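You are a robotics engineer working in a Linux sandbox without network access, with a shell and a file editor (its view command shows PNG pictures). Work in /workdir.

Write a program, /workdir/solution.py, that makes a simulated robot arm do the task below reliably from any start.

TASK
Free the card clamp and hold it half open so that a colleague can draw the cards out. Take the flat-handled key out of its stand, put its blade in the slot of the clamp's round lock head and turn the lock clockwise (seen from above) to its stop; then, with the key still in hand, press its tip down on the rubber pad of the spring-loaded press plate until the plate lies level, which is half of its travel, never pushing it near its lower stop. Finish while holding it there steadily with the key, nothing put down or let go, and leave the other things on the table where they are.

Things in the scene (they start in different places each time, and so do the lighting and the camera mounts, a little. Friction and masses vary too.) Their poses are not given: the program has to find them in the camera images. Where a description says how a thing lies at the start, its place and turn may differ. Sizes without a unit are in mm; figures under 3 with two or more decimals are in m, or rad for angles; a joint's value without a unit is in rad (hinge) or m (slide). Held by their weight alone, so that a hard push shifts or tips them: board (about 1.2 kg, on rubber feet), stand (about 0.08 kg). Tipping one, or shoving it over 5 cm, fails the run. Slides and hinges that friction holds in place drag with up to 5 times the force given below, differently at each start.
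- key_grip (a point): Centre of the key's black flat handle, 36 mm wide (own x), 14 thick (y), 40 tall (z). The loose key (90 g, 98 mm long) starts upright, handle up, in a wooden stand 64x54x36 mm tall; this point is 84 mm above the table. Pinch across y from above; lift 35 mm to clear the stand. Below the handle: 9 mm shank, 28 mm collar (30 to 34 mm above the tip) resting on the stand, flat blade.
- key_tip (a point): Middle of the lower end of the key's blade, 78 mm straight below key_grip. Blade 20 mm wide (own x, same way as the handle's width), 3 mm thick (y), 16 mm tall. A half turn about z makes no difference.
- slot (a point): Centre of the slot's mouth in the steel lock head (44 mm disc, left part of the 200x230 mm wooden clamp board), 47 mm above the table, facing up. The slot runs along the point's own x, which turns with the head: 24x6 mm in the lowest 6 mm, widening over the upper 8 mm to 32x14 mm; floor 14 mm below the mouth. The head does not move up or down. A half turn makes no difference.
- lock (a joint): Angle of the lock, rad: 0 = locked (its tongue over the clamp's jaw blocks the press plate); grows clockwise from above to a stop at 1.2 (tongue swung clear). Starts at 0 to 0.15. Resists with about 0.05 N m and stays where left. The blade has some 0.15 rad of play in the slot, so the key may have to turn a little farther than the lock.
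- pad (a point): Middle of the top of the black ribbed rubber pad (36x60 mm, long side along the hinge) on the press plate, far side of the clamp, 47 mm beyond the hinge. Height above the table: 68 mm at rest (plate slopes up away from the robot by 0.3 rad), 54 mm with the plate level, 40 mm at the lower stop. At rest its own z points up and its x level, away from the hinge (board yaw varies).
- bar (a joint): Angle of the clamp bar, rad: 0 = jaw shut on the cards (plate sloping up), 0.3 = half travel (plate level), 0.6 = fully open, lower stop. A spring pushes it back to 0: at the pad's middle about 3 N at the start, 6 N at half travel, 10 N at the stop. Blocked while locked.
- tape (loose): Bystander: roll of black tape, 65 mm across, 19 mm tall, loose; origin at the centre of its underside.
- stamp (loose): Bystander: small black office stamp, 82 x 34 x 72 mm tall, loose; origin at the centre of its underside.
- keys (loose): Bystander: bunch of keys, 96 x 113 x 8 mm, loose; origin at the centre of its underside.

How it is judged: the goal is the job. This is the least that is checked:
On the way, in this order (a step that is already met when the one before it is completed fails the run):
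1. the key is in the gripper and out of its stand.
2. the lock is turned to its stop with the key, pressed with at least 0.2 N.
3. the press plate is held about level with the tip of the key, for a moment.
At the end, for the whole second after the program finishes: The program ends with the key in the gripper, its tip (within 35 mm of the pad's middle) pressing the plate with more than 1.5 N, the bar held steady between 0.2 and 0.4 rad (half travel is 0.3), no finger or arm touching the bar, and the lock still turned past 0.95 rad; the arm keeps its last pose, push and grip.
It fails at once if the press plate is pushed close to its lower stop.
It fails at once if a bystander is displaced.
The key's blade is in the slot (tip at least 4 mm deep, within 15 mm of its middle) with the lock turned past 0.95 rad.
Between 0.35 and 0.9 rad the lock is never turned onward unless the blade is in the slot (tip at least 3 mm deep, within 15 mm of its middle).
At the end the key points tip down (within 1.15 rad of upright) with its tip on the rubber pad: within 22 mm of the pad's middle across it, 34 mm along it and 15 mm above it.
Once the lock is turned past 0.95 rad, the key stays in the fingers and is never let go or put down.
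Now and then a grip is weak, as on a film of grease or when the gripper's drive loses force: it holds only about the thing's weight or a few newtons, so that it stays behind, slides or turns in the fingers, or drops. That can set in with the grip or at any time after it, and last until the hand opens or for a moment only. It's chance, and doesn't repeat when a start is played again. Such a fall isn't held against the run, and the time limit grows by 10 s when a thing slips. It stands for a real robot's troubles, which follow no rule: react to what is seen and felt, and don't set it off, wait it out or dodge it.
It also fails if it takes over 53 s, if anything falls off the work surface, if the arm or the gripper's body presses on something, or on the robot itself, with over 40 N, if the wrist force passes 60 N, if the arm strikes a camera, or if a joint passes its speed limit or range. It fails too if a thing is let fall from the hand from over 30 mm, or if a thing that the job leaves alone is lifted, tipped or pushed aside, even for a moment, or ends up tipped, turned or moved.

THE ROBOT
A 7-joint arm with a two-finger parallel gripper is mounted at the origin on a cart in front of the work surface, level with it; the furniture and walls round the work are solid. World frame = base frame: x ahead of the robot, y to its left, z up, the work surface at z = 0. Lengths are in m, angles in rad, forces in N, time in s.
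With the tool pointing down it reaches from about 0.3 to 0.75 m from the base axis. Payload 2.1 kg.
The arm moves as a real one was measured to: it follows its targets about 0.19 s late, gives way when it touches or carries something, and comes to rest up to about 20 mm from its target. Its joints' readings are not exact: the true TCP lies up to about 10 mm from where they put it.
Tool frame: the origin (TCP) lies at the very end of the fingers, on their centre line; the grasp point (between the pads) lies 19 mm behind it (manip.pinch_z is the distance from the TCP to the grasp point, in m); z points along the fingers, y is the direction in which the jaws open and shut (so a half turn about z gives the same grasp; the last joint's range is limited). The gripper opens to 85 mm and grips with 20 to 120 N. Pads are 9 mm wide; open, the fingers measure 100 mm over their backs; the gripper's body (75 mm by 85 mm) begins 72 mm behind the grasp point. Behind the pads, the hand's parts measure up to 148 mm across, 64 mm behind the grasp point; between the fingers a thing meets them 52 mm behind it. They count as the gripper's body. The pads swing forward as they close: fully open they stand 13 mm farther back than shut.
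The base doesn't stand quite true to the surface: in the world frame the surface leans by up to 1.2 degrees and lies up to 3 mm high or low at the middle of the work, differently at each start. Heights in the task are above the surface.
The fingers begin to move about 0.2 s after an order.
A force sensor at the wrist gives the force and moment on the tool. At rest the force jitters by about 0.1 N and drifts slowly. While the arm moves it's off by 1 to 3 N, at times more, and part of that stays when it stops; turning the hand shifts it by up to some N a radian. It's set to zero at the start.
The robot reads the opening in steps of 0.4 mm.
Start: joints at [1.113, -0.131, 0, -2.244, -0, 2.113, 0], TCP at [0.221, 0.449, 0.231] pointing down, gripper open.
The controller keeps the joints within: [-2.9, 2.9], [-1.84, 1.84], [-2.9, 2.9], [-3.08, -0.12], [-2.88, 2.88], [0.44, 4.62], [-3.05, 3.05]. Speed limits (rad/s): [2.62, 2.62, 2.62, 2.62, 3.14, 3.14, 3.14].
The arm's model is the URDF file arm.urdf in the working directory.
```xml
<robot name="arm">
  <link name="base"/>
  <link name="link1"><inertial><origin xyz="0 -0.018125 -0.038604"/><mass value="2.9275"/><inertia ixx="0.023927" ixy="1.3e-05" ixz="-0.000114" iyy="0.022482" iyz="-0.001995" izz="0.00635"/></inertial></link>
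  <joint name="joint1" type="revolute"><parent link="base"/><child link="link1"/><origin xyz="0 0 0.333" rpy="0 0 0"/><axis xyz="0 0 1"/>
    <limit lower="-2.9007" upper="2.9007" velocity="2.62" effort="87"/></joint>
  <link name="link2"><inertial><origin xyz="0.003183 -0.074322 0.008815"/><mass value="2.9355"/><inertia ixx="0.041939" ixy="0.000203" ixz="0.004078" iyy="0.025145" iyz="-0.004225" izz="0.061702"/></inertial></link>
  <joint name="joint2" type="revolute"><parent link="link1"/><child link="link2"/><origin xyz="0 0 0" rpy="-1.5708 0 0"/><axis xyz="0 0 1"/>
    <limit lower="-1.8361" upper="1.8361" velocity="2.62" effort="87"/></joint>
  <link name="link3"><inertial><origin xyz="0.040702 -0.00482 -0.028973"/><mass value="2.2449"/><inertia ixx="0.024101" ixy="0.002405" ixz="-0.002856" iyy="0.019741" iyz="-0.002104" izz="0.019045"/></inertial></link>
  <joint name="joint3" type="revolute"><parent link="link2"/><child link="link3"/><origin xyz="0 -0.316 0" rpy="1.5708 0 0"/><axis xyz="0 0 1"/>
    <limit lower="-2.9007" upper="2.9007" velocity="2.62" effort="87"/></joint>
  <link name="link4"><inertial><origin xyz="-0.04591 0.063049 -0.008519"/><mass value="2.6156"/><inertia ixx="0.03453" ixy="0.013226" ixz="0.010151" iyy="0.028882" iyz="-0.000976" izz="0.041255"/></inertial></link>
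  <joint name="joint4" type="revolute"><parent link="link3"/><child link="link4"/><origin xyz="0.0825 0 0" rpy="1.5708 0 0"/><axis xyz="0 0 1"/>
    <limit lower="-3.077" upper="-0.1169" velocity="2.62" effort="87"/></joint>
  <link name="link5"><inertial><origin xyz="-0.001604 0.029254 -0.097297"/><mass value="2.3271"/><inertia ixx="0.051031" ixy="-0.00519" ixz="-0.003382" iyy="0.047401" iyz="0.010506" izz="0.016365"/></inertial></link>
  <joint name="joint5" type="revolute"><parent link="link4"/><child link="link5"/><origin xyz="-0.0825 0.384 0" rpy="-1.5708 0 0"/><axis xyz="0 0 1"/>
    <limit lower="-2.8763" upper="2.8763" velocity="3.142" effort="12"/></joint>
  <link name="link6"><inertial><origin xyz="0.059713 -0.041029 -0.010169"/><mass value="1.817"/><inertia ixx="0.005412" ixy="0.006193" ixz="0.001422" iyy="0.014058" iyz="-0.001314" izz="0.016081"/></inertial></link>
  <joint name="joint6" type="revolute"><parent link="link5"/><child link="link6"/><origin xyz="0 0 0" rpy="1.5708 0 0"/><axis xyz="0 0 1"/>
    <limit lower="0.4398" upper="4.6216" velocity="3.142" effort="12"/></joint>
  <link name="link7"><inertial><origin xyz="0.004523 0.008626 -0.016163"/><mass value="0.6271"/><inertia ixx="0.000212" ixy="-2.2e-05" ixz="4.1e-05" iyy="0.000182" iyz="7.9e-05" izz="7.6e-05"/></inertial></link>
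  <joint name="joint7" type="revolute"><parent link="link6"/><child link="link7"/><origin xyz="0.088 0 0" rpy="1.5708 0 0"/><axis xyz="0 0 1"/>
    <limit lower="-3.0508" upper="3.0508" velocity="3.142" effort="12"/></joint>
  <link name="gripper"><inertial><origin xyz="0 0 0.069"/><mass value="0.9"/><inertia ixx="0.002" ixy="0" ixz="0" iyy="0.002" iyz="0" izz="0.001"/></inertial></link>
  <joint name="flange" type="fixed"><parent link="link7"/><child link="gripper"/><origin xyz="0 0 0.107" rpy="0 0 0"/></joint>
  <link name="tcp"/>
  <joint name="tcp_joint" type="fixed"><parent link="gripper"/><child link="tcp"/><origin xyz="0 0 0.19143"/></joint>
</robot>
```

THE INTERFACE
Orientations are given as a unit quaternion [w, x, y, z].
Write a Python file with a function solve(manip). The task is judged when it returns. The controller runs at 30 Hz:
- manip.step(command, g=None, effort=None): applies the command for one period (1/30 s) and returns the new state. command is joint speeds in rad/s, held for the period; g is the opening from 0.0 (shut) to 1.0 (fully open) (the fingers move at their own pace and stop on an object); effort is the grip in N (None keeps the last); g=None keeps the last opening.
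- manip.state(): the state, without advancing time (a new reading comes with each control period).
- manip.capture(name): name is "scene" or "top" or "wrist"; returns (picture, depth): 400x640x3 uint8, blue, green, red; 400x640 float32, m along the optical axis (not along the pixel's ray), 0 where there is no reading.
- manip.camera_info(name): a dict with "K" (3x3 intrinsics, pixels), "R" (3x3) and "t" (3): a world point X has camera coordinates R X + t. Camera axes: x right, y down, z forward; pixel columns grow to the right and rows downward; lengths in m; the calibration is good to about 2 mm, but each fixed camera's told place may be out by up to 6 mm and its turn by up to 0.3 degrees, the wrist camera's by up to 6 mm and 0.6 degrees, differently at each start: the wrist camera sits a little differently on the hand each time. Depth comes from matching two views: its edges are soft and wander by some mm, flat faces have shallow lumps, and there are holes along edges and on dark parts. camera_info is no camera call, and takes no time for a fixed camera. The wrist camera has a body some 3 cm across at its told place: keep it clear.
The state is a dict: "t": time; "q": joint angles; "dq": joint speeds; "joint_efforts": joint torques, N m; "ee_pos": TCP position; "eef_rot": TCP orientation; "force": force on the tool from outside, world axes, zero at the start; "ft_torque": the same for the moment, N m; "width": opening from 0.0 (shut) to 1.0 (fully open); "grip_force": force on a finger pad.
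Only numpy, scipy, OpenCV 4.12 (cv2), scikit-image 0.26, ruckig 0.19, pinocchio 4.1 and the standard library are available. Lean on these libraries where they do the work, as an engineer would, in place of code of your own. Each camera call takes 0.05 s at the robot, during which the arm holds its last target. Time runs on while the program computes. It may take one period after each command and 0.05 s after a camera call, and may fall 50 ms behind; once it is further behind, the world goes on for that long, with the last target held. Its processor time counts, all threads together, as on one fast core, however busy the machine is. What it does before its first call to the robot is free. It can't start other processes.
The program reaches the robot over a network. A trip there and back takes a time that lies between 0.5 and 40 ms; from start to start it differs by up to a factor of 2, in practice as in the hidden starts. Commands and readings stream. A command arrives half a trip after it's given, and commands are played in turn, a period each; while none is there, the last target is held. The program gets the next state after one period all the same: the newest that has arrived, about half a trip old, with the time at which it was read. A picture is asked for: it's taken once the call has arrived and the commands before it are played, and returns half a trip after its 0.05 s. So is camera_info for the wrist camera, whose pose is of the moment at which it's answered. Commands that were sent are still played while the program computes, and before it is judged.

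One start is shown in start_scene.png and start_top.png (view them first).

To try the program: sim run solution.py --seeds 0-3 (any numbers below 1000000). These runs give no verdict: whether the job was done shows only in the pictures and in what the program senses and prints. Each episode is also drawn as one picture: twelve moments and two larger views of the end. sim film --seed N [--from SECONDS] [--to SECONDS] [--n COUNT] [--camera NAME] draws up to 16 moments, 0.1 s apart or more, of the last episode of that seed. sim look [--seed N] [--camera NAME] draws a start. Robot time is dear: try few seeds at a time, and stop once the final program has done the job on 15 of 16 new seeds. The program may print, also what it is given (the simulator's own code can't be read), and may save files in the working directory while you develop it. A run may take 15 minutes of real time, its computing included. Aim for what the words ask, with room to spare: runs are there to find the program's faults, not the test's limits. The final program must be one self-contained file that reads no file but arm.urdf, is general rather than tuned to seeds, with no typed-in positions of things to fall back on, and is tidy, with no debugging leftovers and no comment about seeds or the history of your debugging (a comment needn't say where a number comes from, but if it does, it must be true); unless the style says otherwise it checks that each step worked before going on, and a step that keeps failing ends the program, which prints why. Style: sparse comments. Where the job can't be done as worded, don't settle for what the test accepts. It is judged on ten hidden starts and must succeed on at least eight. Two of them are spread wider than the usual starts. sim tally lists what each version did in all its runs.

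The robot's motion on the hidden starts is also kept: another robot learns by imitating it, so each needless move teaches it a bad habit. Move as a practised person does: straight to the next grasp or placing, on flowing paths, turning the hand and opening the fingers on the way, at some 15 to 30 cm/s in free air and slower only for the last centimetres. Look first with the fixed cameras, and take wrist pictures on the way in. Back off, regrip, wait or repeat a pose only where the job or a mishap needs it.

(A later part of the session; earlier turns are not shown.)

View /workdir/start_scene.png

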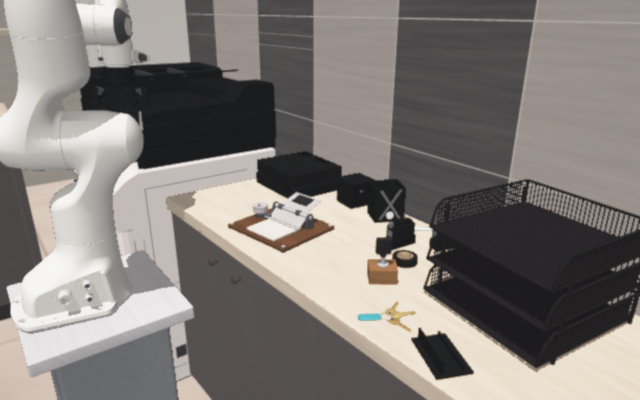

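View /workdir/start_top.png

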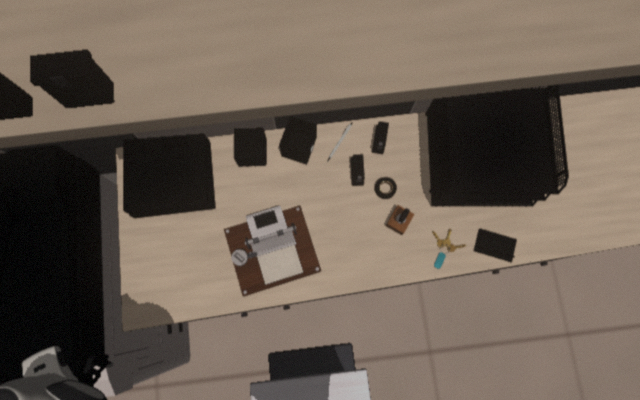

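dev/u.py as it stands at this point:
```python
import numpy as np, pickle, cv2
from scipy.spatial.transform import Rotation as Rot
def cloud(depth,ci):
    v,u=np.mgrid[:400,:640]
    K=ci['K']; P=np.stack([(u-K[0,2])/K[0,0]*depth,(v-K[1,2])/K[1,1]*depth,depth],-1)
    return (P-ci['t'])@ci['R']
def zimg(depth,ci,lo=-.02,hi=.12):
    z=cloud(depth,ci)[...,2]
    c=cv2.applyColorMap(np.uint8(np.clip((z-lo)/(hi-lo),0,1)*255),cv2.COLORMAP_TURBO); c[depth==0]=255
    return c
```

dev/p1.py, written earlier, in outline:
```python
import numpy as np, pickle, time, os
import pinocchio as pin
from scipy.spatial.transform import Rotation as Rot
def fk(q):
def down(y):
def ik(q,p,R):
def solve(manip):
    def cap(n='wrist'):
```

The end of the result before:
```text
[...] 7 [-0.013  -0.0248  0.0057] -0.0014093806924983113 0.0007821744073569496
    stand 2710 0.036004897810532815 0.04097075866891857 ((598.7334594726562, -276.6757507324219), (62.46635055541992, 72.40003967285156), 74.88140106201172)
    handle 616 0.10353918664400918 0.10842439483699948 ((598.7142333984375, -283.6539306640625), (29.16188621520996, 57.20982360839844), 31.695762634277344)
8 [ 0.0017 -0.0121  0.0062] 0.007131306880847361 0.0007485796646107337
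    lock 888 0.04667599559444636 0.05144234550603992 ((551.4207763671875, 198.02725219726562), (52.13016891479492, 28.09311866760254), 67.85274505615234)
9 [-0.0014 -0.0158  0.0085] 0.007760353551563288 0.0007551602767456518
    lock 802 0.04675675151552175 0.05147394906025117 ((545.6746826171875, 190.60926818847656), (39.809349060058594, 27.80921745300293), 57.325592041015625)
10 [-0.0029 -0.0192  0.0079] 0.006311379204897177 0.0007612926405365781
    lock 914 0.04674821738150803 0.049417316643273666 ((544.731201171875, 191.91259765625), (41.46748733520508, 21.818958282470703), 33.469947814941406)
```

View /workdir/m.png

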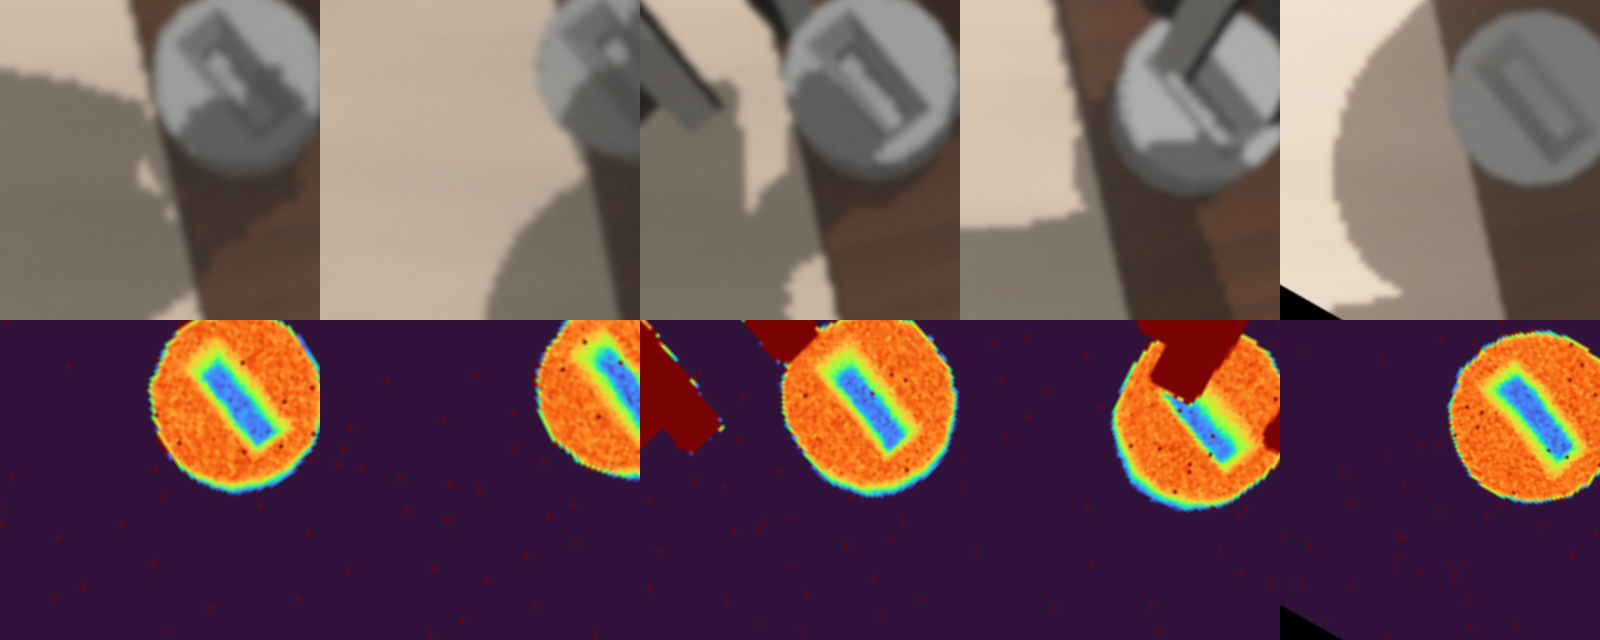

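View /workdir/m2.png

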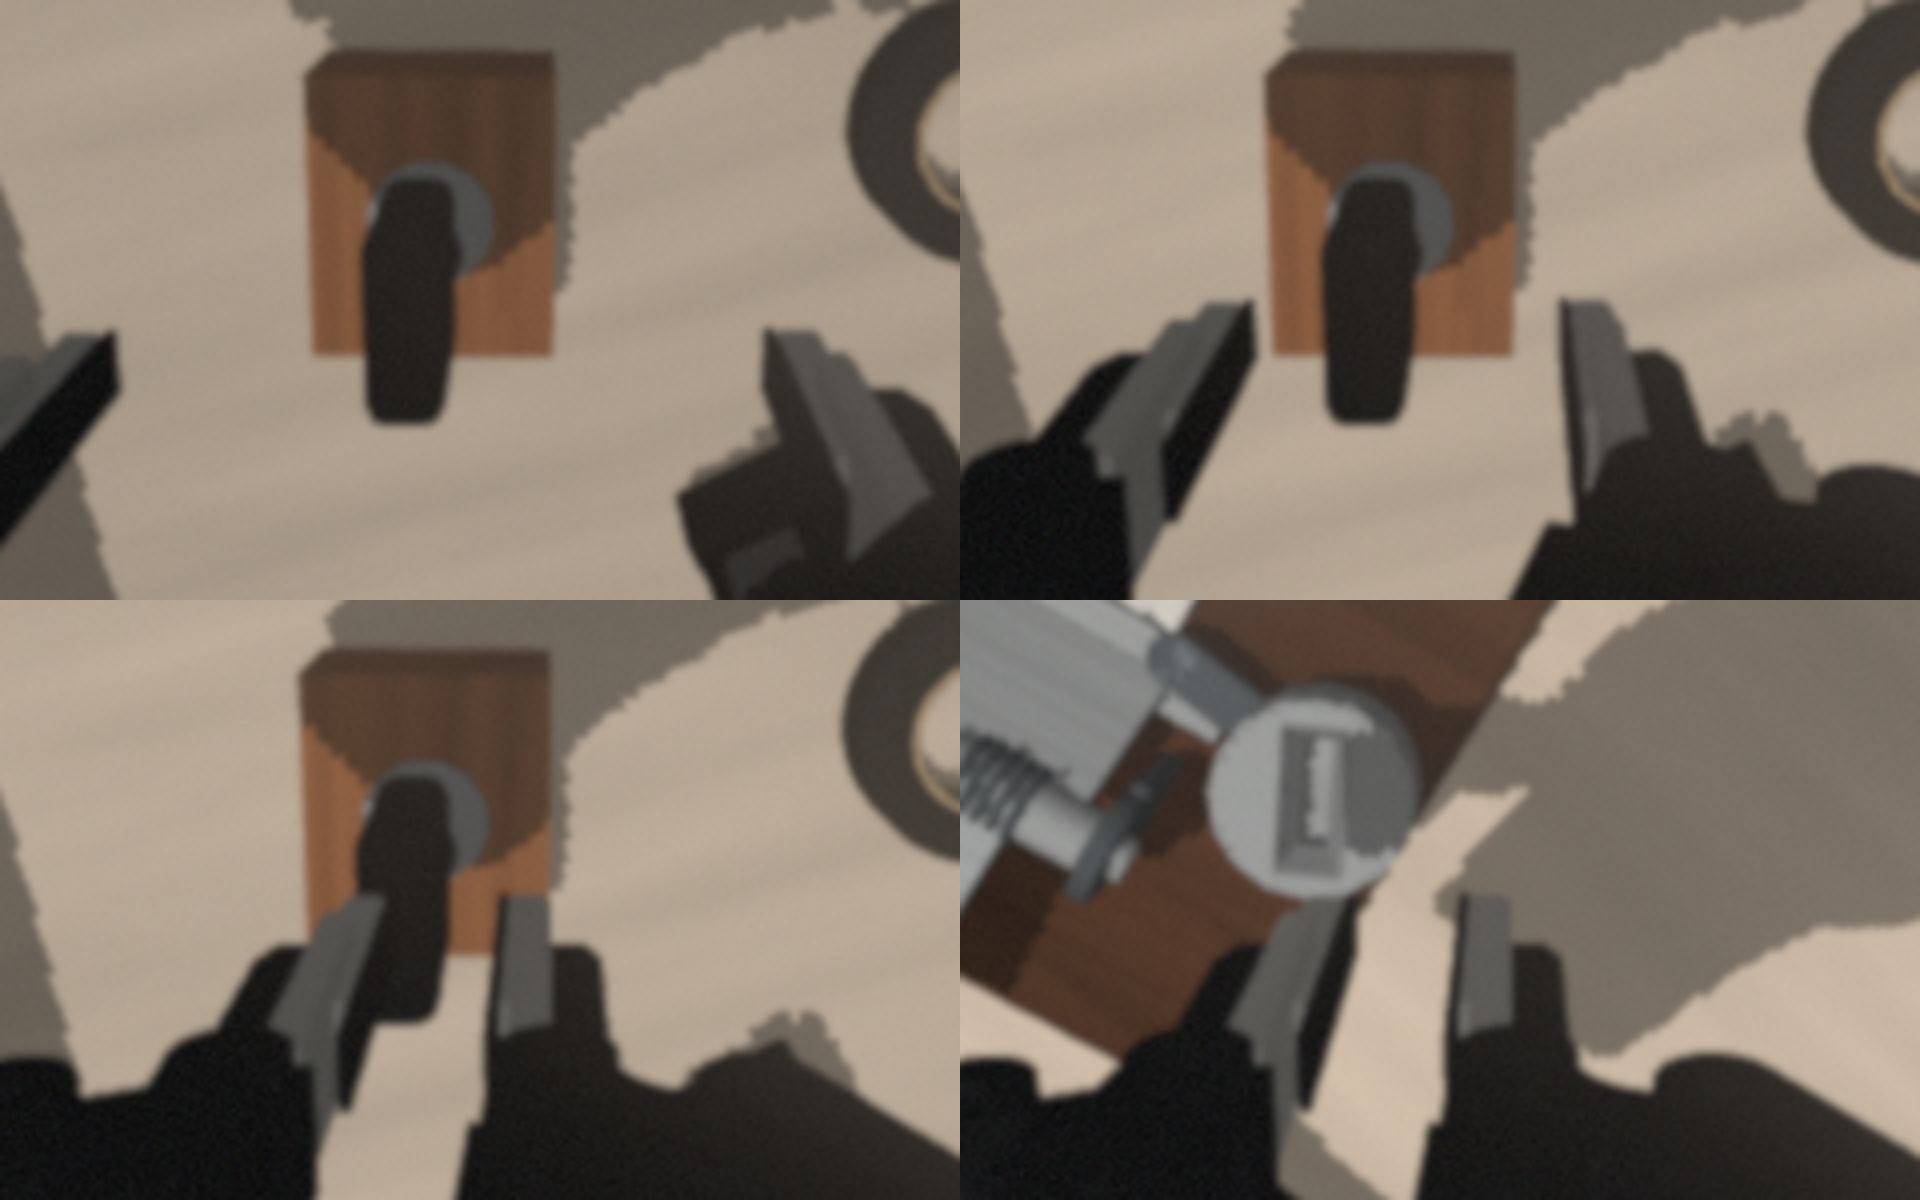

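```bash
cd /workdir; cat > dev/id.py <<'E'
import sys;sys.path.insert(0,'dev')
from u import *
from p1 import M,D,F,pin
from scipy.optimize import least_squares
np.set_printoptions(linewidth=200,suppress=True,precision=3)
log,pics=pickle.load(open('data/p1.pkl','rb'))
t=np.array([s['t'] for _,_,s in log]);qt=np.array([q for _,q,_ in log]);q=np.array([s['q'] for _,_,s in log]);dq=np.array([s['dq'] for _,_,s in log]);tau=np.array([s['joint_efforts'] for _,_,s in log])
g=np.array([pin.computeGeneralizedGravity(M,D,x).copy() for x in q])
for i in range(0,130,5):print(round(t[i],3),(tau-g)[i],(qt-q)[i],dq[i])
ddq=np.gradient(dq,t,axis=0)
from scipy.ndimage import gaussian_filter1d as G
ddq=G(ddq,1,axis=0)
iner=np.array([pin.rnea(M,D,a,b,c).copy() for a,b,c in zip(q,dq,ddq)])-g
J=np.array([pin.computeFrameJacobian(M,D,x,F,pin.LOCAL_WORLD_ALIGNED) for x in q])
for off in (0,.1,.1914):
 for lag in (0,1,2):
  e=np.roll(qt,lag,0)-q
  Jv=J[:,:3]+np.cross(J[:,3:].transpose(0,2,1),[0,0,off]).transpose(0,2,1);Jw=J[:,3:]
  A=np.einsum('nki,nkj->nij',Jv,Jv);B=np.einsum('nki,nkj->nij',Jw,Jw)
  mv=lambda A,x:np.einsum('nij,nj->ni',A,x)
  Kq=np.array([40,30,50,25,35,25,10.])
  I=np.eye(7)
  cols=[mv(A,e),mv(B,e),-mv(A,dq),-mv(B,dq)]+[-dq*I[j] for j in range(7)]+[-np.sign(dq)*I[j] for j in range(7)]+[-ddq*I[j] for j in range(7)]+[I[j]+0*e for j in range(7)]
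  m=abs(dq)>.02
  X=np.stack([c[m] for c in cols],1);y=(iner-Kq*e)[m]
  c=np.linalg.lstsq(X,y,rcond=None)[0];print(off,lag,np.std(X@c-y),c)
E
python dev/id.py
```

```text
0.092 [-0.358 -0.349 -0.492  0.422 -0.002  0.078  0.053] [-0.    -0.003  0.     0.001 -0.     0.     0.   ] [ 0.002  0.001  0.001  0.003  0.001 -0.001 -0.   ]
0.258 [-0.709 -0.205 -0.601  0.354  0.001  0.054  0.051] [-0.007 -0.004  0.    -0.002 -0.     0.002 -0.002] [-0.002  0.     0.002  0.001  0.001 -0.     0.001]
0.425 [-2.471 -0.305 -1.531  0.064 -0.071  0.134 -0.001] [-0.036 -0.01   0.002 -0.014  0.     0.008 -0.013] [-0.014  0.    -0.026 -0.012  0.003  0.002  0.001]
0.592 [-3.144 -0.876 -2.274  0.    -0.266  0.416 -0.421] [-0.079 -0.019  0.004 -0.028 -0.     0.019 -0.036] [-0.219 -0.    -0.01  -0.044  0.002 -0.002  0.001]
0.758 [-3.    -1.373 -2.177  0.113 -0.447  0.709 -0.547] [-0.117 -0.02   0.006 -0.035 -0.     0.032 -0.061] [-0.436  0.002 -0.017 -0.081  0.     0.056 -0.144]
0.925 [-2.374 -0.764 -1.515  0.223 -0.387  0.701 -0.603] [-0.144 -0.004  0.009 -0.022 -0.     0.036 -0.071] [-0.619  0.    -0.029 -0.094  0.001  0.099 -0.256]
1.092 [-1.492  0.534 -0.757  0.321 -0.342  0.666 -0.642] [-0.153  0.033  0.013  0.012 -0.     0.035 -0.069] [-0.727  0.057 -0.025 -0.021 -0.     0.112 -0.297]
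1.258 [-0.795  0.687 -0.072  2.228 -0.344  0.649 -0.566] [-0.145  0.073  0.016  0.06  -0.     0.022 -0.059] [-0.733  0.168 -0.017  0.027  0.002  0.163 -0.275]
1.425 [-0.436  0.256  0.321  2.549 -0.3    0.737 -0.595] [-0.121  0.098  0.017  0.1   -0.     0.004 -0.044] [-0.639  0.318 -0.009  0.242  0.001  0.084 -0.206]
1.592 [-0.217 -0.102  0.741  2.126 -0.277  0.712 -0.52 ] [-0.091  0.096  0.017  0.107 -0.    -0.006 -0.031] [-0.491  0.381 -0.003  0.362  0.002  0.016 -0.127]
1.758 [ 0.074 -0.678  1.173  2.004 -0.238  0.563 -0.505] [-0.06   0.072  0.017  0.089 -0.    -0.01  -0.022] [-0.323  0.336 -0.002  0.336 -0.     0.    -0.063]
1.925 [ 0.109 -1.022  1.32   2.001 -0.115  0.398 -0.578] [-0.034  0.041  0.017  0.059 -0.    -0.012 -0.018] [-0.16   0.223 -0.001  0.222  0.002  0.001 -0.019]
2.092 [-0.484 -0.972  1.125  2.046 -0.187  0.217 -0.426] [-0.02   0.017  0.017  0.035 -0.    -0.012 -0.018] [-0.034  0.09  -0.001  0.093  0.001  0.    -0.001]
2.258 [-0.837 -0.446  0.721  2.198 -0.155  0.183 -0.457] [-0.019  0.01   0.017  0.026 -0.    -0.012 -0.018] [ 0.001  0.007  0.001  0.015  0.001  0.    -0.001]
2.425 [-0.914 -0.358  0.821  2.237 -0.198  0.096 -0.459] [-0.019  0.01   0.017  0.025 -0.    -0.012 -0.018] [-0.001 -0.     0.001  0.004 -0.001  0.    -0.002]
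2.592 [-0.858 -0.317  0.756  2.209 -0.153  0.168 -0.416] [-0.019  0.01   0.017  0.025 -0.    -0.012 -0.018] [ 0.    -0.    -0.001 -0.    -0.     0.001 -0.001]
2.758 [-0.903 -0.389  0.805  2.226 -0.008  0.117 -0.488] [-0.019  0.01   0.017  0.025 -0.    -0.012 -0.018] [-0.001  0.002  0.004 -0.001  0.002  0.003 -0.002]
2.925 [-0.899 -0.337  0.848  2.17  -0.023  0.157 -0.464] [-0.019  0.01   0.017  0.025 -0.    -0.012 -0.018] [-0.002  0.001  0.     0.002  0.001  0.001 -0.   ]
3.15 [-0.858 -0.341  0.827  2.211 -0.067  0.173 -0.371] [-0.019  0.01   0.017  0.025 -0.    -0.012 -0.018] [ 0.    -0.002  0.    -0.001  0.     0.001  0.   ]
3.317 [-1.069 -0.419  0.633  2.301 -0.119  0.169 -0.395] [-0.022  0.008  0.017  0.023  0.    -0.012 -0.017] [ 0.    -0.001  0.001 -0.001 -0.001 -0.001  0.001]
3.483 [-2.195 -0.632 -0.241  1.935 -0.116  0.047 -0.282] [-0.037  0.001  0.017  0.015 -0.    -0.01  -0.015] [-0.025  0.002  0.     0.001  0.003  0.002  0.   ]
3.65 [-2.646 -1.054 -0.797  1.442 -0.081  0.049 -0.219] [-0.059 -0.012  0.017 -0.     0.    -0.008 -0.01 ] [-0.129 -0.    -0.002 -0.002 -0.001  0.001  0.   ]
3.817 [-2.689 -1.885 -0.911  0.661 -0.069 -0.057 -0.103] [-0.082 -0.029  0.017 -0.019 -0.    -0.007 -0.003] [-0.262 -0.002 -0.003  0.001 -0.002 -0.005  0.001]
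3.983 [-2.543 -2.882 -0.886  0.187 -0.093 -0.208 -0.051] [-0.102 -0.043  0.017 -0.033 -0.    -0.007  0.005] [-0.391 -0.007 -0.002 -0.014 -0.     0.003  0.   ]
4.2 [-1.368 -2.805 -0.405  0.321 -0.065 -0.327  0.067] [-0.092 -0.042  0.017 -0.026 -0.    -0.012  0.013] [-0.529 -0.048 -0.008 -0.039 -0.     0.     0.003]
4.367 [-2.131 -2.358 -0.769  0.397  0.039 -0.424  0.297] [-0.115 -0.026  0.018 -0.005 -0.    -0.021  0.022] [-0.445 -0.025 -0.004  0.002  0.002  0.002 -0.   ]
0 0 0.20416646515430603 [117.349   0.818  13.362   0.386   8.456   6.421   1.086   7.633  -0.      3.939   1.685   0.728   0.702   0.378   0.708  -0.      0.59    0.253  -0.146  -0.049   0.068   0.628   0.      0.198
   0.137   0.318   0.655  -0.371  -0.516   0.      0.128  -0.007]
0 1 0.17196016149071186 [148.048   3.22   14.597   0.695   7.122   5.784  -1.436   7.033  -0.      3.431   1.423   0.694   0.707   0.396   0.708   0.      0.585   0.301  -0.345  -0.199   0.034   0.422   0.      0.09
   0.093   0.305   0.779  -0.365  -0.595   0.      0.098  -0.008]
0 2 0.17018156223458805 [155.672   4.89   11.405   0.758   5.741   5.174  -7.416   6.304   0.      2.746   1.142   0.637   0.68    0.377   0.68    0.      0.596   0.337  -0.651  -0.383   0.005   0.185   0.      0.036
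   0.034   0.294   0.813  -0.334  -0.6     0.      0.097  -0.011]
0.1 0 0.2013928492755251 [144.968   1.513  17.743   0.528   8.479   6.812   4.524   7.457   0.      3.87    1.68    0.79    0.785   0.426   0.748  -0.      0.598   0.266   0.026   0.103   0.095   0.589   0.      0.242
   0.145   0.322   0.752  -0.348  -0.552   0.      0.146  -0.006]
0.1 1 0.1576347353804809 [200.209   5.154  21.459   1.013   7.146   6.268   3.292   6.876   0.      3.369   1.422   0.789   0.834   0.493   0.779   0.      0.591   0.338  -0.093  -0.007   0.046   0.395   0.      0.115
   0.104   0.305   0.968  -0.356  -0.691   0.      0.1    -0.007]
0.1 2 0.15257676931070696 [224.204   7.995  18.5     1.153   5.734   5.747  -3.62    6.154   0.      2.684   1.15    0.741   0.824   0.497   0.769  -0.      0.606   0.398  -0.404  -0.196  -0.01    0.161   0.      0.047
   0.04    0.289   1.062  -0.326  -0.738   0.      0.086  -0.012]
0.1914 0 0.20756571661610418 [160.612   1.275  20.264   0.484   8.469   7.289   5.511   7.182  -0.      3.687   1.678   0.828   0.875   0.446   0.755   0.      0.654   0.261   0.113   0.248   0.095   0.516   0.      0.325
   0.143   0.336   0.817  -0.296  -0.553   0.      0.184  -0.007]
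0.1914 1 0.15809999403436478 [237.761   5.575  26.356   1.084   7.158   6.929   5.277   6.557  -0.      3.143   1.422   0.861   0.985   0.577   0.809  -0.      0.662   0.345   0.079   0.189   0.023   0.326  -0.      0.195
   0.107   0.322   1.119  -0.307  -0.737   0.      0.135  -0.006]
0.1914 2 0.1491654929228256 [279.083   9.362  24.092   1.326   5.732   6.556  -2.108   5.807   0.      2.448   1.155   0.831   1.009   0.617   0.818  -0.      0.689   0.425  -0.215  -0.004  -0.057   0.102  -0.      0.113
   0.042   0.305   1.282  -0.28   -0.823   0.      0.112  -0.012]
```

```bash
cd /workdir; cat >> dev/id.py <<'E'
print('efforts')
for off in (0,.1,.1914):
 for lag in (0,.5,1,1.5,2):
  qd=np.stack([np.interp(np.arange(len(t))-lag,np.arange(len(t)),qt[:,j]) for j in range(7)],1)
  e=qd-q
  Jv=J[:,:3]+np.cross(J[:,3:].transpose(0,2,1),[0,0,off]).transpose(0,2,1);Jw=J[:,3:]
  A=np.einsum('nki,nkj->nij',Jv,Jv);B=np.einsum('nki,nkj->nij',Jw,Jw)
  cols=[mv(A,e),mv(B,e),-mv(A,dq),-mv(B,dq)]+[e*I[j] for j in range(7)]+[-dq*I[j] for j in range(7)]+[I[j]+0*e for j in range(7)]
  X=np.stack([c.ravel() for c in cols],1);y=(tau-g).ravel()
  c=np.linalg.lstsq(X,y,rcond=None)[0];print(off,lag,np.std(X@c-y).round(3),c)
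E
python dev/id.py | sed -n '/efforts/,$p'
```

```text
efforts
0 0 0.233 [ 187.395    1.008   28.338    0.176   30.667   42.461   57.969   21.857 -504.571   28.047   17.415    6.071    8.13    -9.249    6.004  -15.196    4.118    3.275   -0.09    -0.23    -0.1      0.554
    0.063    0.074    0.002]
0 0.5 0.212 [ 210.789    1.607   29.193    0.257   34.072   44.97    56.454   23.122 -462.799   28.283   18.147    6.178    8.366   -8.915    6.261  -14.652    3.669    3.171   -0.073   -0.144   -0.099    0.457
    0.054    0.034   -0.005]
0 1 0.194 [ 237.498    2.324   29.83     0.337   37.864   47.417   54.832   24.046 -402.931   28.357   18.585    6.226    8.534   -9.143    6.402  -13.915    3.117    2.994   -0.055   -0.046   -0.098    0.352
    0.044   -0.012   -0.011]
0 1.5 0.185 [ 261.849    2.967   29.265    0.381   41.021   49.666   53.423   24.533 -331.67    28.326   18.717    6.038    8.541   -9.84     6.34   -12.977    2.497    2.74    -0.042    0.042   -0.099    0.26
    0.035   -0.054   -0.015]
0 2 0.19 [ 285.518    3.539   27.888    0.396   43.681   51.774   52.197   24.547 -257.293   28.217   18.645    5.663    8.45   -11.547    6.133  -11.837    1.822    2.449   -0.034    0.129   -0.102    0.175
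    0.026   -0.095   -0.018]
0.1 0 0.219 [ 218.439    2.407   32.423    0.509   22.828   37.553   62.239   21.191 -611.82    29.071   16.41     4.899    7.42     0.522    5.928  -11.186    4.425    3.028   -0.14    -0.221   -0.105    0.581
    0.07     0.139    0.003]
0.1 0.5 0.192 [ 248.618    3.449   33.83     0.651   25.328   39.424   61.057   22.086 -552.777   29.476   16.795    4.98     7.654    1.341    6.098  -10.724    4.05     2.876   -0.128   -0.123   -0.104    0.48
    0.062    0.103   -0.004]
0.1 1 0.166 [ 284.666    4.736   35.178    0.798   28.245   41.114   59.747   22.518 -459.653   29.733   16.778    5.032    7.834    1.62     6.137  -10.123    3.574    2.645   -0.114   -0.007   -0.103    0.364
    0.052    0.059   -0.01 ]
0.1 1.5 0.148 [ 319.264    5.949   35.15     0.889   30.823   42.683   58.537   22.46  -345.819   29.873   16.44     4.921    7.897    1.329    5.981   -9.395    3.009    2.35    -0.103    0.103   -0.104    0.258
    0.043    0.016   -0.014]
0.1 2 0.145 [ 355.403    7.155   34.257    0.938   33.246   44.13    57.396   21.821 -208.771   29.929   15.826    4.679    7.902   -0.173    5.679   -8.52     2.374    2.027   -0.096    0.218   -0.106    0.154
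    0.033   -0.029   -0.016]
0.1914 0 0.221 [ 235.024    3.236   34.333    0.72    17.685   31.155   66.894   22.62  -679.87    27.81    15.842    4.145    6.503    5.644    6.152   -5.269    4.423    2.875   -0.155   -0.239   -0.107    0.624
    0.071    0.204    0.004]
0.1914 0.5 0.193 [ 269.457    4.555   36.098    0.902   19.25    32.039   66.266   23.466 -616.723   28.143   16.014    4.154    6.69     6.879    6.258   -4.819    4.139    2.691   -0.146   -0.137   -0.106    0.524
    0.063    0.175   -0.003]
0.1914 1 0.165 [ 311.73     6.211   37.948    1.095   21.057   32.495   65.586   23.79  -511.47    28.314   15.702    4.139    6.821    7.661    6.216   -4.291    3.769    2.422   -0.136   -0.014   -0.106    0.408
    0.055    0.138   -0.009]
0.1914 1.5 0.144 [ 353.593    7.816   38.358    1.223   22.633   32.835   64.941   23.555 -380.952   28.382   15.043    4.011    6.882    7.845    5.97    -3.752    3.314    2.096   -0.129    0.108   -0.106    0.299
    0.046    0.1     -0.012]
0.1914 2 0.137 [ 399.2      9.491   37.934    1.304   24.126   32.934   64.335   22.654 -213.72    28.365   14.034    3.791    6.918    6.752    5.568   -3.178    2.797    1.743   -0.124    0.239   -0.109    0.186
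    0.037    0.06    -0.014]
```

```bash
cd /workdir; cat > dev/fake.py <<'E'
import numpy as np, pinocchio as pin
from scipy.spatial.transform import Rotation as Rot
M=pin.buildModelFromUrdf('arm.urdf');D=M.createData();F=M.getFrameId('tcp')
class Fake:
    pinch_z=.0187
    def __init__(s,fr=1.,delay=.045,obs=0.,Kx=400,Kr=15,f=None,bias=None,arm=.15,off=0.):
        s.q=np.array([1.113,-0.131,0,-2.244,0,2.113,0]);s.dq=np.zeros(7);s.t=0;s.T=[(-1,s.q.copy()),(0,s.q.copy())];s.H=[]
        s.f=fr*np.array([.85,1.1,.65,.95,.6,.55,.42] if f is None else f);s.delay=delay;s.obs=obs;s.Kx=np.array([Kx]*3+[Kr]*3);s.arm=arm
        s.bias=np.array([0,.3,0,-.5,0,0,0] if bias is None else bias);s.ext=lambda p,R:np.zeros(6);s.w=np.zeros(6);s.rec()
    def rec(s):
        pin.framesForwardKinematics(M,D,s.q);T=D.oMf[F]
        s.H.append(dict(t=s.t,q=s.q.copy(),dq=s.dq.copy(),ee_pos=T.translation.copy(),eef_rot=Rot.from_matrix(T.rotation).as_quat(scalar_first=True),force=s.w[:3].copy(),ft_torque=s.w[3:].copy(),width=1.,grip_force=0.))
    def state(s):
        for h in s.H[::-1]:
            if h['t']<=s.t-s.obs+1e-6:return h
        return s.H[0]
    def run(s,T):
        dt=1/240
        for i in range(round(T/dt)):
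            ts=[a for a,_ in s.T[-8:]];qs=np.array([b for _,b in s.T[-8:]])
            qt=np.array([np.interp(s.t-s.delay,ts,qs[:,j]) for j in range(7)])
            J=pin.computeFrameJacobian(M,D,s.q,F,pin.LOCAL_WORLD_ALIGNED);pin.framesForwardKinematics(M,D,s.q)
            s.w=s.ext(D.oMf[F].translation,D.oMf[F].rotation)
            K=J.T*s.Kx@J+np.diag([40,30,50,25,35,25,10]);B=J.T*np.array([37,37,37,2,2,2])@J+np.diag([4,6,5,5,3,2,1])
            Mm=pin.crba(M,D,s.q);Mm=np.triu(Mm)+np.triu(Mm,1).T+np.eye(7)*s.arm
            A=Mm/dt+B;b=Mm@s.dq/dt+K@(qt-s.q)+s.bias+J.T@s.w
            v=s.dq.copy()
            for it in range(12):
                for j in range(7):
                    r=b[j]-A[j]@v+A[j,j]*v[j];v[j]=np.sign(r)*max(abs(r)-s.f[j],0)/A[j,j]
            s.dq=v;s.q=s.q+v*dt;s.t+=dt
            if i%2:s.rec()
    def step(s,c,g=None,effort=None):
        s.T.append((s.t+1/30,s.T[-1][1]+np.array(c)/30));s.run(1/30);return s.state()
    def hold(s,T):
        s.T.append((s.t+T,s.T[-1][1]));s.run(T)
if __name__=='__main__':
    import pickle
    from scipy.optimize import least_squares
    np.set_printoptions(linewidth=200,suppress=True,precision=3)
    log,_=pickle.load(open('data/p1.pkl','rb'));log=log[:480]
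    def res(p):
        m=Fake(delay=p[0],Kx=p[1]*1e3,Kr=p[2]*10,arm=p[3],f=[p[4],p[5],p[6],p[7],.6,p[8],p[9]],bias=[0,p[10],0,p[11],0,p[12],0]);m.hold(.0583);r=[]
        for x,q,s in log:
            gap=s['t']-m.t-1/30
            if gap>.02:m.hold(gap)
            r.append(m.step((q-m.T[-1][1])*30)['q']-s['q'])
        return np.ravel(r)
    p=np.array([.045,.4,1.5,.15,.85,1.1,.65,.95,.55,.42,.3,-.5,.01]);print(np.std(res(p).reshape(-1,7),0)*1000)
    o=least_squares(res,p,diff_step=.03,max_nfev=6);print(o.x,np.std(o.fun.reshape(-1,7),0)*1000)
E
time python dev/fake.py
```

```text
[9.833 3.617 4.596 4.15  2.206 7.582 6.081]
/workdir/dev/fake.py:26: RuntimeWarning: overflow encountered in divide
  A=Mm/dt+B;b=Mm@s.dq/dt+K@(qt-s.q)+s.bias+J.T@s.w
/workdir/dev/fake.py:30: RuntimeWarning: overflow encountered in matmul
  r=b[j]-A[j]@v+A[j,j]*v[j];v[j]=np.sign(r)*max(abs(r)-s.f[j],0)/A[j,j]
/workdir/dev/fake.py:30: RuntimeWarning: invalid value encountered in scalar subtract
  r=b[j]-A[j]@v+A[j,j]*v[j];v[j]=np.sign(r)*max(abs(r)-s.f[j],0)/A[j,j]
/workdir/dev/fake.py:30: RuntimeWarning: overflow encountered in scalar multiply
  r=b[j]-A[j]@v+A[j,j]*v[j];v[j]=np.sign(r)*max(abs(r)-s.f[j],0)/A[j,j]
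numpy/linalg/_linalg.py:2431: RuntimeWarning: invalid value encountered in det
  r = _umath_linalg.det(a, signature=signature)
Traceback (most recent call last):
  File "/workdir/dev/fake.py", line 50, in <module>
    o=least_squares(res,p,diff_step=.03,max_nfev=6);print(o.x,np.std(o.fun.reshape(-1,7),0)*1000)
  File "/workdir/dev/fake.py", line 47, in res
    r.append(m.step((q-m.T[-1][1])*30)['q']-s['q'])
             ~~~~~~^^^^^^^^^^^^^^^^^^^
  File "/workdir/dev/fake.py", line 34, in step
    s.T.append((s.t+1/30,s.T[-1][1]+np.array(c)/30));s.run(1/30);return s.state()
                                                     ~~~~~^^^^^^
  File "/workdir/dev/fake.py", line 32, in run
    if i%2:s.rec()
           ~~~~~^^
  File "/workdir/dev/fake.py", line 12, in rec
    s.H.append(dict(t=s.t,q=s.q.copy(),dq=s.dq.copy(),ee_pos=T.translation.copy(),eef_rot=Rot.from_matrix(T.rotation).as_quat(scalar_first=True),force=s.w[:3].copy(),ft_torque=s.w[3:].copy(),width=1.,grip_force=0.))
                                                                                          ~~~~~~~~~~~~~~~^^^^^^^^^^^^
  File "scipy/spatial/transform/_rotation.pyx", line 1159, in scipy.spatial.transform._rotation.Rotation.from_matrix
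numpy.linalg.LinAlgError: SVD did not converge

real	0m18.357s
user	0m19.006s
sys	0m0.096s
```

```bash
cd /workdir; sed -i 's/o=least_squares(res,p,diff_step=.03,max_nfev=6)/o=least_squares(res,p,diff_step=.03,max_nfev=7,x_scale=abs(p)+.02,bounds=([0,.05,.1,.02]+[.05]*6+[-2]*3,[.12,1,3,1]+[3]*6+[2]*3))/' dev/fake.py; time python dev/fake.py
```

```text
[9.833 3.617 4.596 4.15  2.206 7.582 6.081]
[ 0.043  0.279  1.194  0.02   1.743  1.221  0.243  0.8    0.79   0.537  1.621 -1.063 -0.048] [4.931 1.638 2.754 2.164 1.089 1.47  2.217]

real	1m46.084s
user	1m47.691s
sys	0m0.059s
```

```bash
cd /workdir; cat > dev/ctl.py <<'E'
import sys;sys.path.insert(0,'dev')
from fake import *
from p1 import fk,down
import ruckig
np.set_printoptions(linewidth=200,suppress=True,precision=1)
def run(m,kp,ki,lead,lag,ff,lam=4):
    qt=m.q.copy();qr=qt.copy();o=ruckig.Ruckig(4,1/30);i=ruckig.InputParameter(4);out=ruckig.OutputParameter(4)
    i.current_position=[*fk(qt)[0],1.113];i.synchronization=ruckig.Synchronization.Phase
    H=[np.array(i.current_position)]*10;I=np.zeros(6);res=[];C=[];fr=np.zeros(7)
    def go(g,v,hold=0,blend=0):
        nonlocal qt,qr,I,fr
        i.target_position=g;i.max_velocity=[v,v,v,1.3];i.max_acceleration=[.7,.7,.7,4];i.max_jerk=[4,4,4,25]
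        n=0
        while n<=hold:
            r=o.update(i,out);out.pass_to_input(i)
            if r==ruckig.Result.Finished:n+=1
            x=np.array(out.new_position);vv=np.array(out.new_velocity);H.append(x)
            if np.linalg.norm(x[:3]-g[:3])<blend:break
            s=m.state();p,R=fk(s['q']);xe=H[-1-lag]
            e=np.r_[xe[:3]-p,pin.log3(down(xe[3])@R.T)]
            I+=ki*e/30
            c=kp*e+I;xl=x+lead*vv
            P=xl[:3]+c[:3];RR=pin.exp3(c[3:])@down(xl[3])
            for k in range(2):
                a,B=fk(qr);J=pin.computeFrameJacobian(M,D,qr,F,pin.LOCAL_WORLD_ALIGNED);cc=[0,1,3,4,5,6]
                qr[cc]+=np.linalg.solve(J[:,cc],np.r_[P-a,pin.log3(RR@B.T)])
            d=np.zeros(7);d[cc]=np.linalg.solve(J[:,cc],np.r_[vv[:3],0,0,vv[3]]+lam*e)
            K=J.T*np.array([350]*3+[13]*3)@J+np.diag([40,30,50,25,35,25,10])
            fr+=.4*(ff*np.linalg.solve(K,np.array([1.2,1.1,0,.9,.6,.55,.45])*np.tanh(d/.015))-fr)
            q=qr+fr
            C.append((q-qt)*30);m.step(C[-1]);qt=q
        p,R=fk(m.q);res.append(np.r_[(p-g[:3])*1e3,np.linalg.norm(pin.log3(down(g[3])@R.T))*1e2])
    go([.58,-.25,.15,-.3],.3,blend=.03);res.pop()
    go([.585,-.262,.125,-.3],.15,3);go([.583,-.26,.065,-.3],.1,4);go([.583,-.26,.065,-.3],.1,15)
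    go([.583,-.26,.11,-.3],.15);go([.55,.19,.15,.7],.3,blend=.03);res.pop();go([.555,.185,.12,.7],.1,3);go([.553,.187,.105,.7],.05,3);go([.553,.187,.105,-.6],.05,3)
    return np.array(res),np.abs(np.diff(C,axis=0)).mean()
for P in [(0,3,.11,3,0),(1,5,.11,3,0),(1.5,8,.11,3,0),(2,8,.11,3,0),(1,4,.11,3,.6),(1,4,.11,3,.9),(1.5,6,.11,3,.6),(1,4,.11,4,.6),(.5,3,.11,3,.7)]:
    print(P)
    for kw in (dict(obs=0),dict(obs=.04,delay=.06,Kx=280,Kr=12,arm=.03,f=[1.7,1.2,.3,.8,.8,.55,.5],bias=[0,1,0,-1,0,0,0]),dict(fr=.6,obs=.04,delay=.06)):
        r,j=run(Fake(**kw),*P);print('   ',np.linalg.norm(r[:,:2],axis=1),r[:,2],r[:,3],round(j,4))
E
time python dev/ctl.py
```

```text
(0, 3, 0.11, 3, 0)
    [4.7 1.5 1.  0.9 7.5 2.9 0.5] [-4.1 -6.5  0.1 11.  -8.5  0.1  0.6] [1.6 0.9 0.8 0.1 2.3 1.3 0.1] 0.0143
    [11.3  9.1  2.9  4.7  6.5  8.   1.3] [-5.1 -5.9 -0.9  2.5 -8.6 -4.7  2.7] [2.7 0.7 1.  0.9 3.9 1.1 7.9] 0.0152
    [7.5 2.4 3.6 1.4 9.4 3.8 0.3] [ -9.  -12.3   2.6  14.2 -11.5  -1.5  -0. ] [2.5 0.7 0.4 0.4 2.7 0.7 5.5] 0.0151
(1, 5, 0.11, 3, 0)
    [3.1 1.1 0.7 2.5 4.5 2.6 0.2] [ 2.2  0.  -0.9 11.7 -5.6 -5.3  0.3] [0.3 0.2 0.1 1.  1.2 0.2 0.6] 0.0254
    [4.6 5.  8.  1.6 4.3 7.4 0.3] [-23.2  -9.6 -14.5  24.2 -18.1  -0.2  -0.4] [1.9 0.3 0.8 1.1 1.8 1.  3.9] 0.0394
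    [  8.7   9.2  67.5 118.7 420.7 754.4 721.9] [-27.4  77.4  10.5  55.9 504.6 851.6 123.4] [  1.3   2.7   8.9  18.6  96.2 225.9 163. ] 3359.7534
(1.5, 8, 0.11, 3, 0)
    [ 14.5  24.7  79.1 934.  513.2 312.6 236.8] [ -29.9  -27.4  -32.9  456.4  485.8  601.9 1038.6] [  1.8   3.2  10.  309.1 202.9 160.4 226.3] 11729.1606
    [836.  544.2 927.6 405.3 702.5 918.1 709.1] [ 545.5  710.2 -696.7  441.8  714.4  169.9  178.4] [260.4 121.5  57.6 221.1 301.1 284.1 221.8] 13843.5188
    [ 936.   483.1 1225.7  842.6  789.5  848.   337.6] [ 717.3   28.3 -342.7  152.3  178.3   -2.2  463.6] [208.3 229.1 264.1 162.9 229.2 172.  224.9] 12299.675
(2, 8, 0.11, 3, 0)
    [  4.6  34.4 644.9 593.1 294.5 572.7 528. ] [  44.3  146.4  861.1  544.7  110.9 -698.   164.5] [  5.   19.1 142.3 221.4 311.8 130.5 154.8] 18148.4648
    [ 596.9  688.4  741.8  751.3 1116.7  299.3  161.7] [1165.8  496.2  150.3   -8.8 -366.6   76.1  205.7] [300.2 310.6 274.9  60.6 197.  313.4 308.6] 14684.1503
    [679.5 464.3 680.6 724.4 503.4 816.8 269.9] [360.3 712.4  14.6 300.9 300.6 203.1 764.7] [242.4 256.2 256.   79.5 269.2 293.5 210.4] 21092.947
(1, 4, 0.11, 3, 0.6)
    [2.4 1.1 0.5 1.3 1.4 0.5 0.5] [-0.2  1.1 -0.1 10.4 -4.5 -6.9 -0.4] [0.2 0.3 0.1 0.6 1.1 0.3 0.4] 0.033
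    [4.8 4.7 3.9 1.7 1.9 3.  0.7] [-14.1  -1.1  -8.5  20.3 -15.6  -5.   -0.5] [0.8 0.4 0.5 1.2 1.1 1.  3.4] 0.0438
    [ 18.5  27.9 137.1 244.7 741.5 699.4 355.4] [ -13.3   38.6   39.8   99.9 -473.9 -529.2  249.3] [  3.5   5.   24.3  57.8 192.7 119.9 304.5] 134212.4098
(1, 4, 0.11, 3, 0.9)
    [1.6 0.1 0.2 0.2 1.  0.8 6.3] [ 0.4  0.8  0.8 11.1 -4.8 -7.5 -0.6] [0.3 0.2 0.1 0.5 1.2 0.5 1. ] 0.0524
    [3.  5.7 1.8 0.7 3.4 4.  4.1] [-15.8   3.5 -11.2  17.6 -18.1  -9.5  -1.4] [0.9 0.3 0.6 1.1 1.2 0.3 2.8] 0.0582
    [ 30.8  50.9 221.  931.6 727.6  86.9 518.7] [-18.4  47.4  65.5 795.3 602.2 489.9 -93.3] [  5.5   9.5  45.9 249.  287.3 285.1 285.4] 2409.736
(1.5, 6, 0.11, 3, 0.6)
    [   3.3    4.7    4.8    2.7   27.6   69.4 1122.6] [ -9.4  -4.6  -2.3   2.7  -0.7  -3.5 -71.1] [  1.1   0.8   0.8   0.4   4.7  10.5 147.5] 22.8853
    [ 473.7  873.7  573.6 1019.    57.2  979.7  772.5] [-212.4  422.   183.   151.5 -246.1   20.9  549. ] [ 69.6 237.9 307.4 191.5 119.8 125.1 305.9] 15915.6738
    [302.3 390.6 286.  569.5 955.  521.5 661.9] [145.  681.3 539.2 602.9  -2.5 277.   32.7] [302.5 227.2 285.2 173.7 309.  167.8 206.9] 7124.0871
(1, 4, 0.11, 4, 0.6)
    [4.7 1.1 0.5 0.5 2.9 2.3 0.4] [ 1.5  2.9  0.9  7.7 -2.1 -3.2  0.5] [0.6 0.2 0.1 0.5 0.6 0.3 1.9] 0.0286
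    [6.2 2.7 3.1 1.9 3.  3.5 0.4] [-11.5  -2.   -6.2  15.7 -12.5  -1.8   0.1] [1.  0.2 0.5 1.2 1.  1.  1.9] 0.0371
    [ 16.3  23.6 107.4 197.1 581.3 553.8 870.4] [ -11.3   35.9   32.6   70.7 -134.1  439.  -201.7] [  2.8   4.1  18.4  41.8 280.9  95.7 103.6] 1555.0896
(0.5, 3, 0.11, 3, 0.7)
    [3.9 1.8 0.6 0.5 8.  1.6 0.3] [-3.4  0.   1.  11.6 -7.7 -4.6  0.5] [0.5 0.3 0.1 0.4 0.7 0.2 0. ] 0.0258
    [4.8 1.  0.9 2.4 8.6 2.9 0.9] [ -8.1 -13.6   4.2  14.7 -12.6   0.8   0. ] [1.7 0.7 0.2 0.5 1.1 0.8 5. ] 0.028
    [ 3.   0.6  0.4  0.6 12.1  8.7  4.6] [ -7.    1.8  -9.   16.7 -13.4 -11.1  -3.2] [1.  0.3 0.2 0.5 1.1 1.3 2.9] 0.0398

real	0m22.994s
user	0m23.429s
sys	0m0.065s
```

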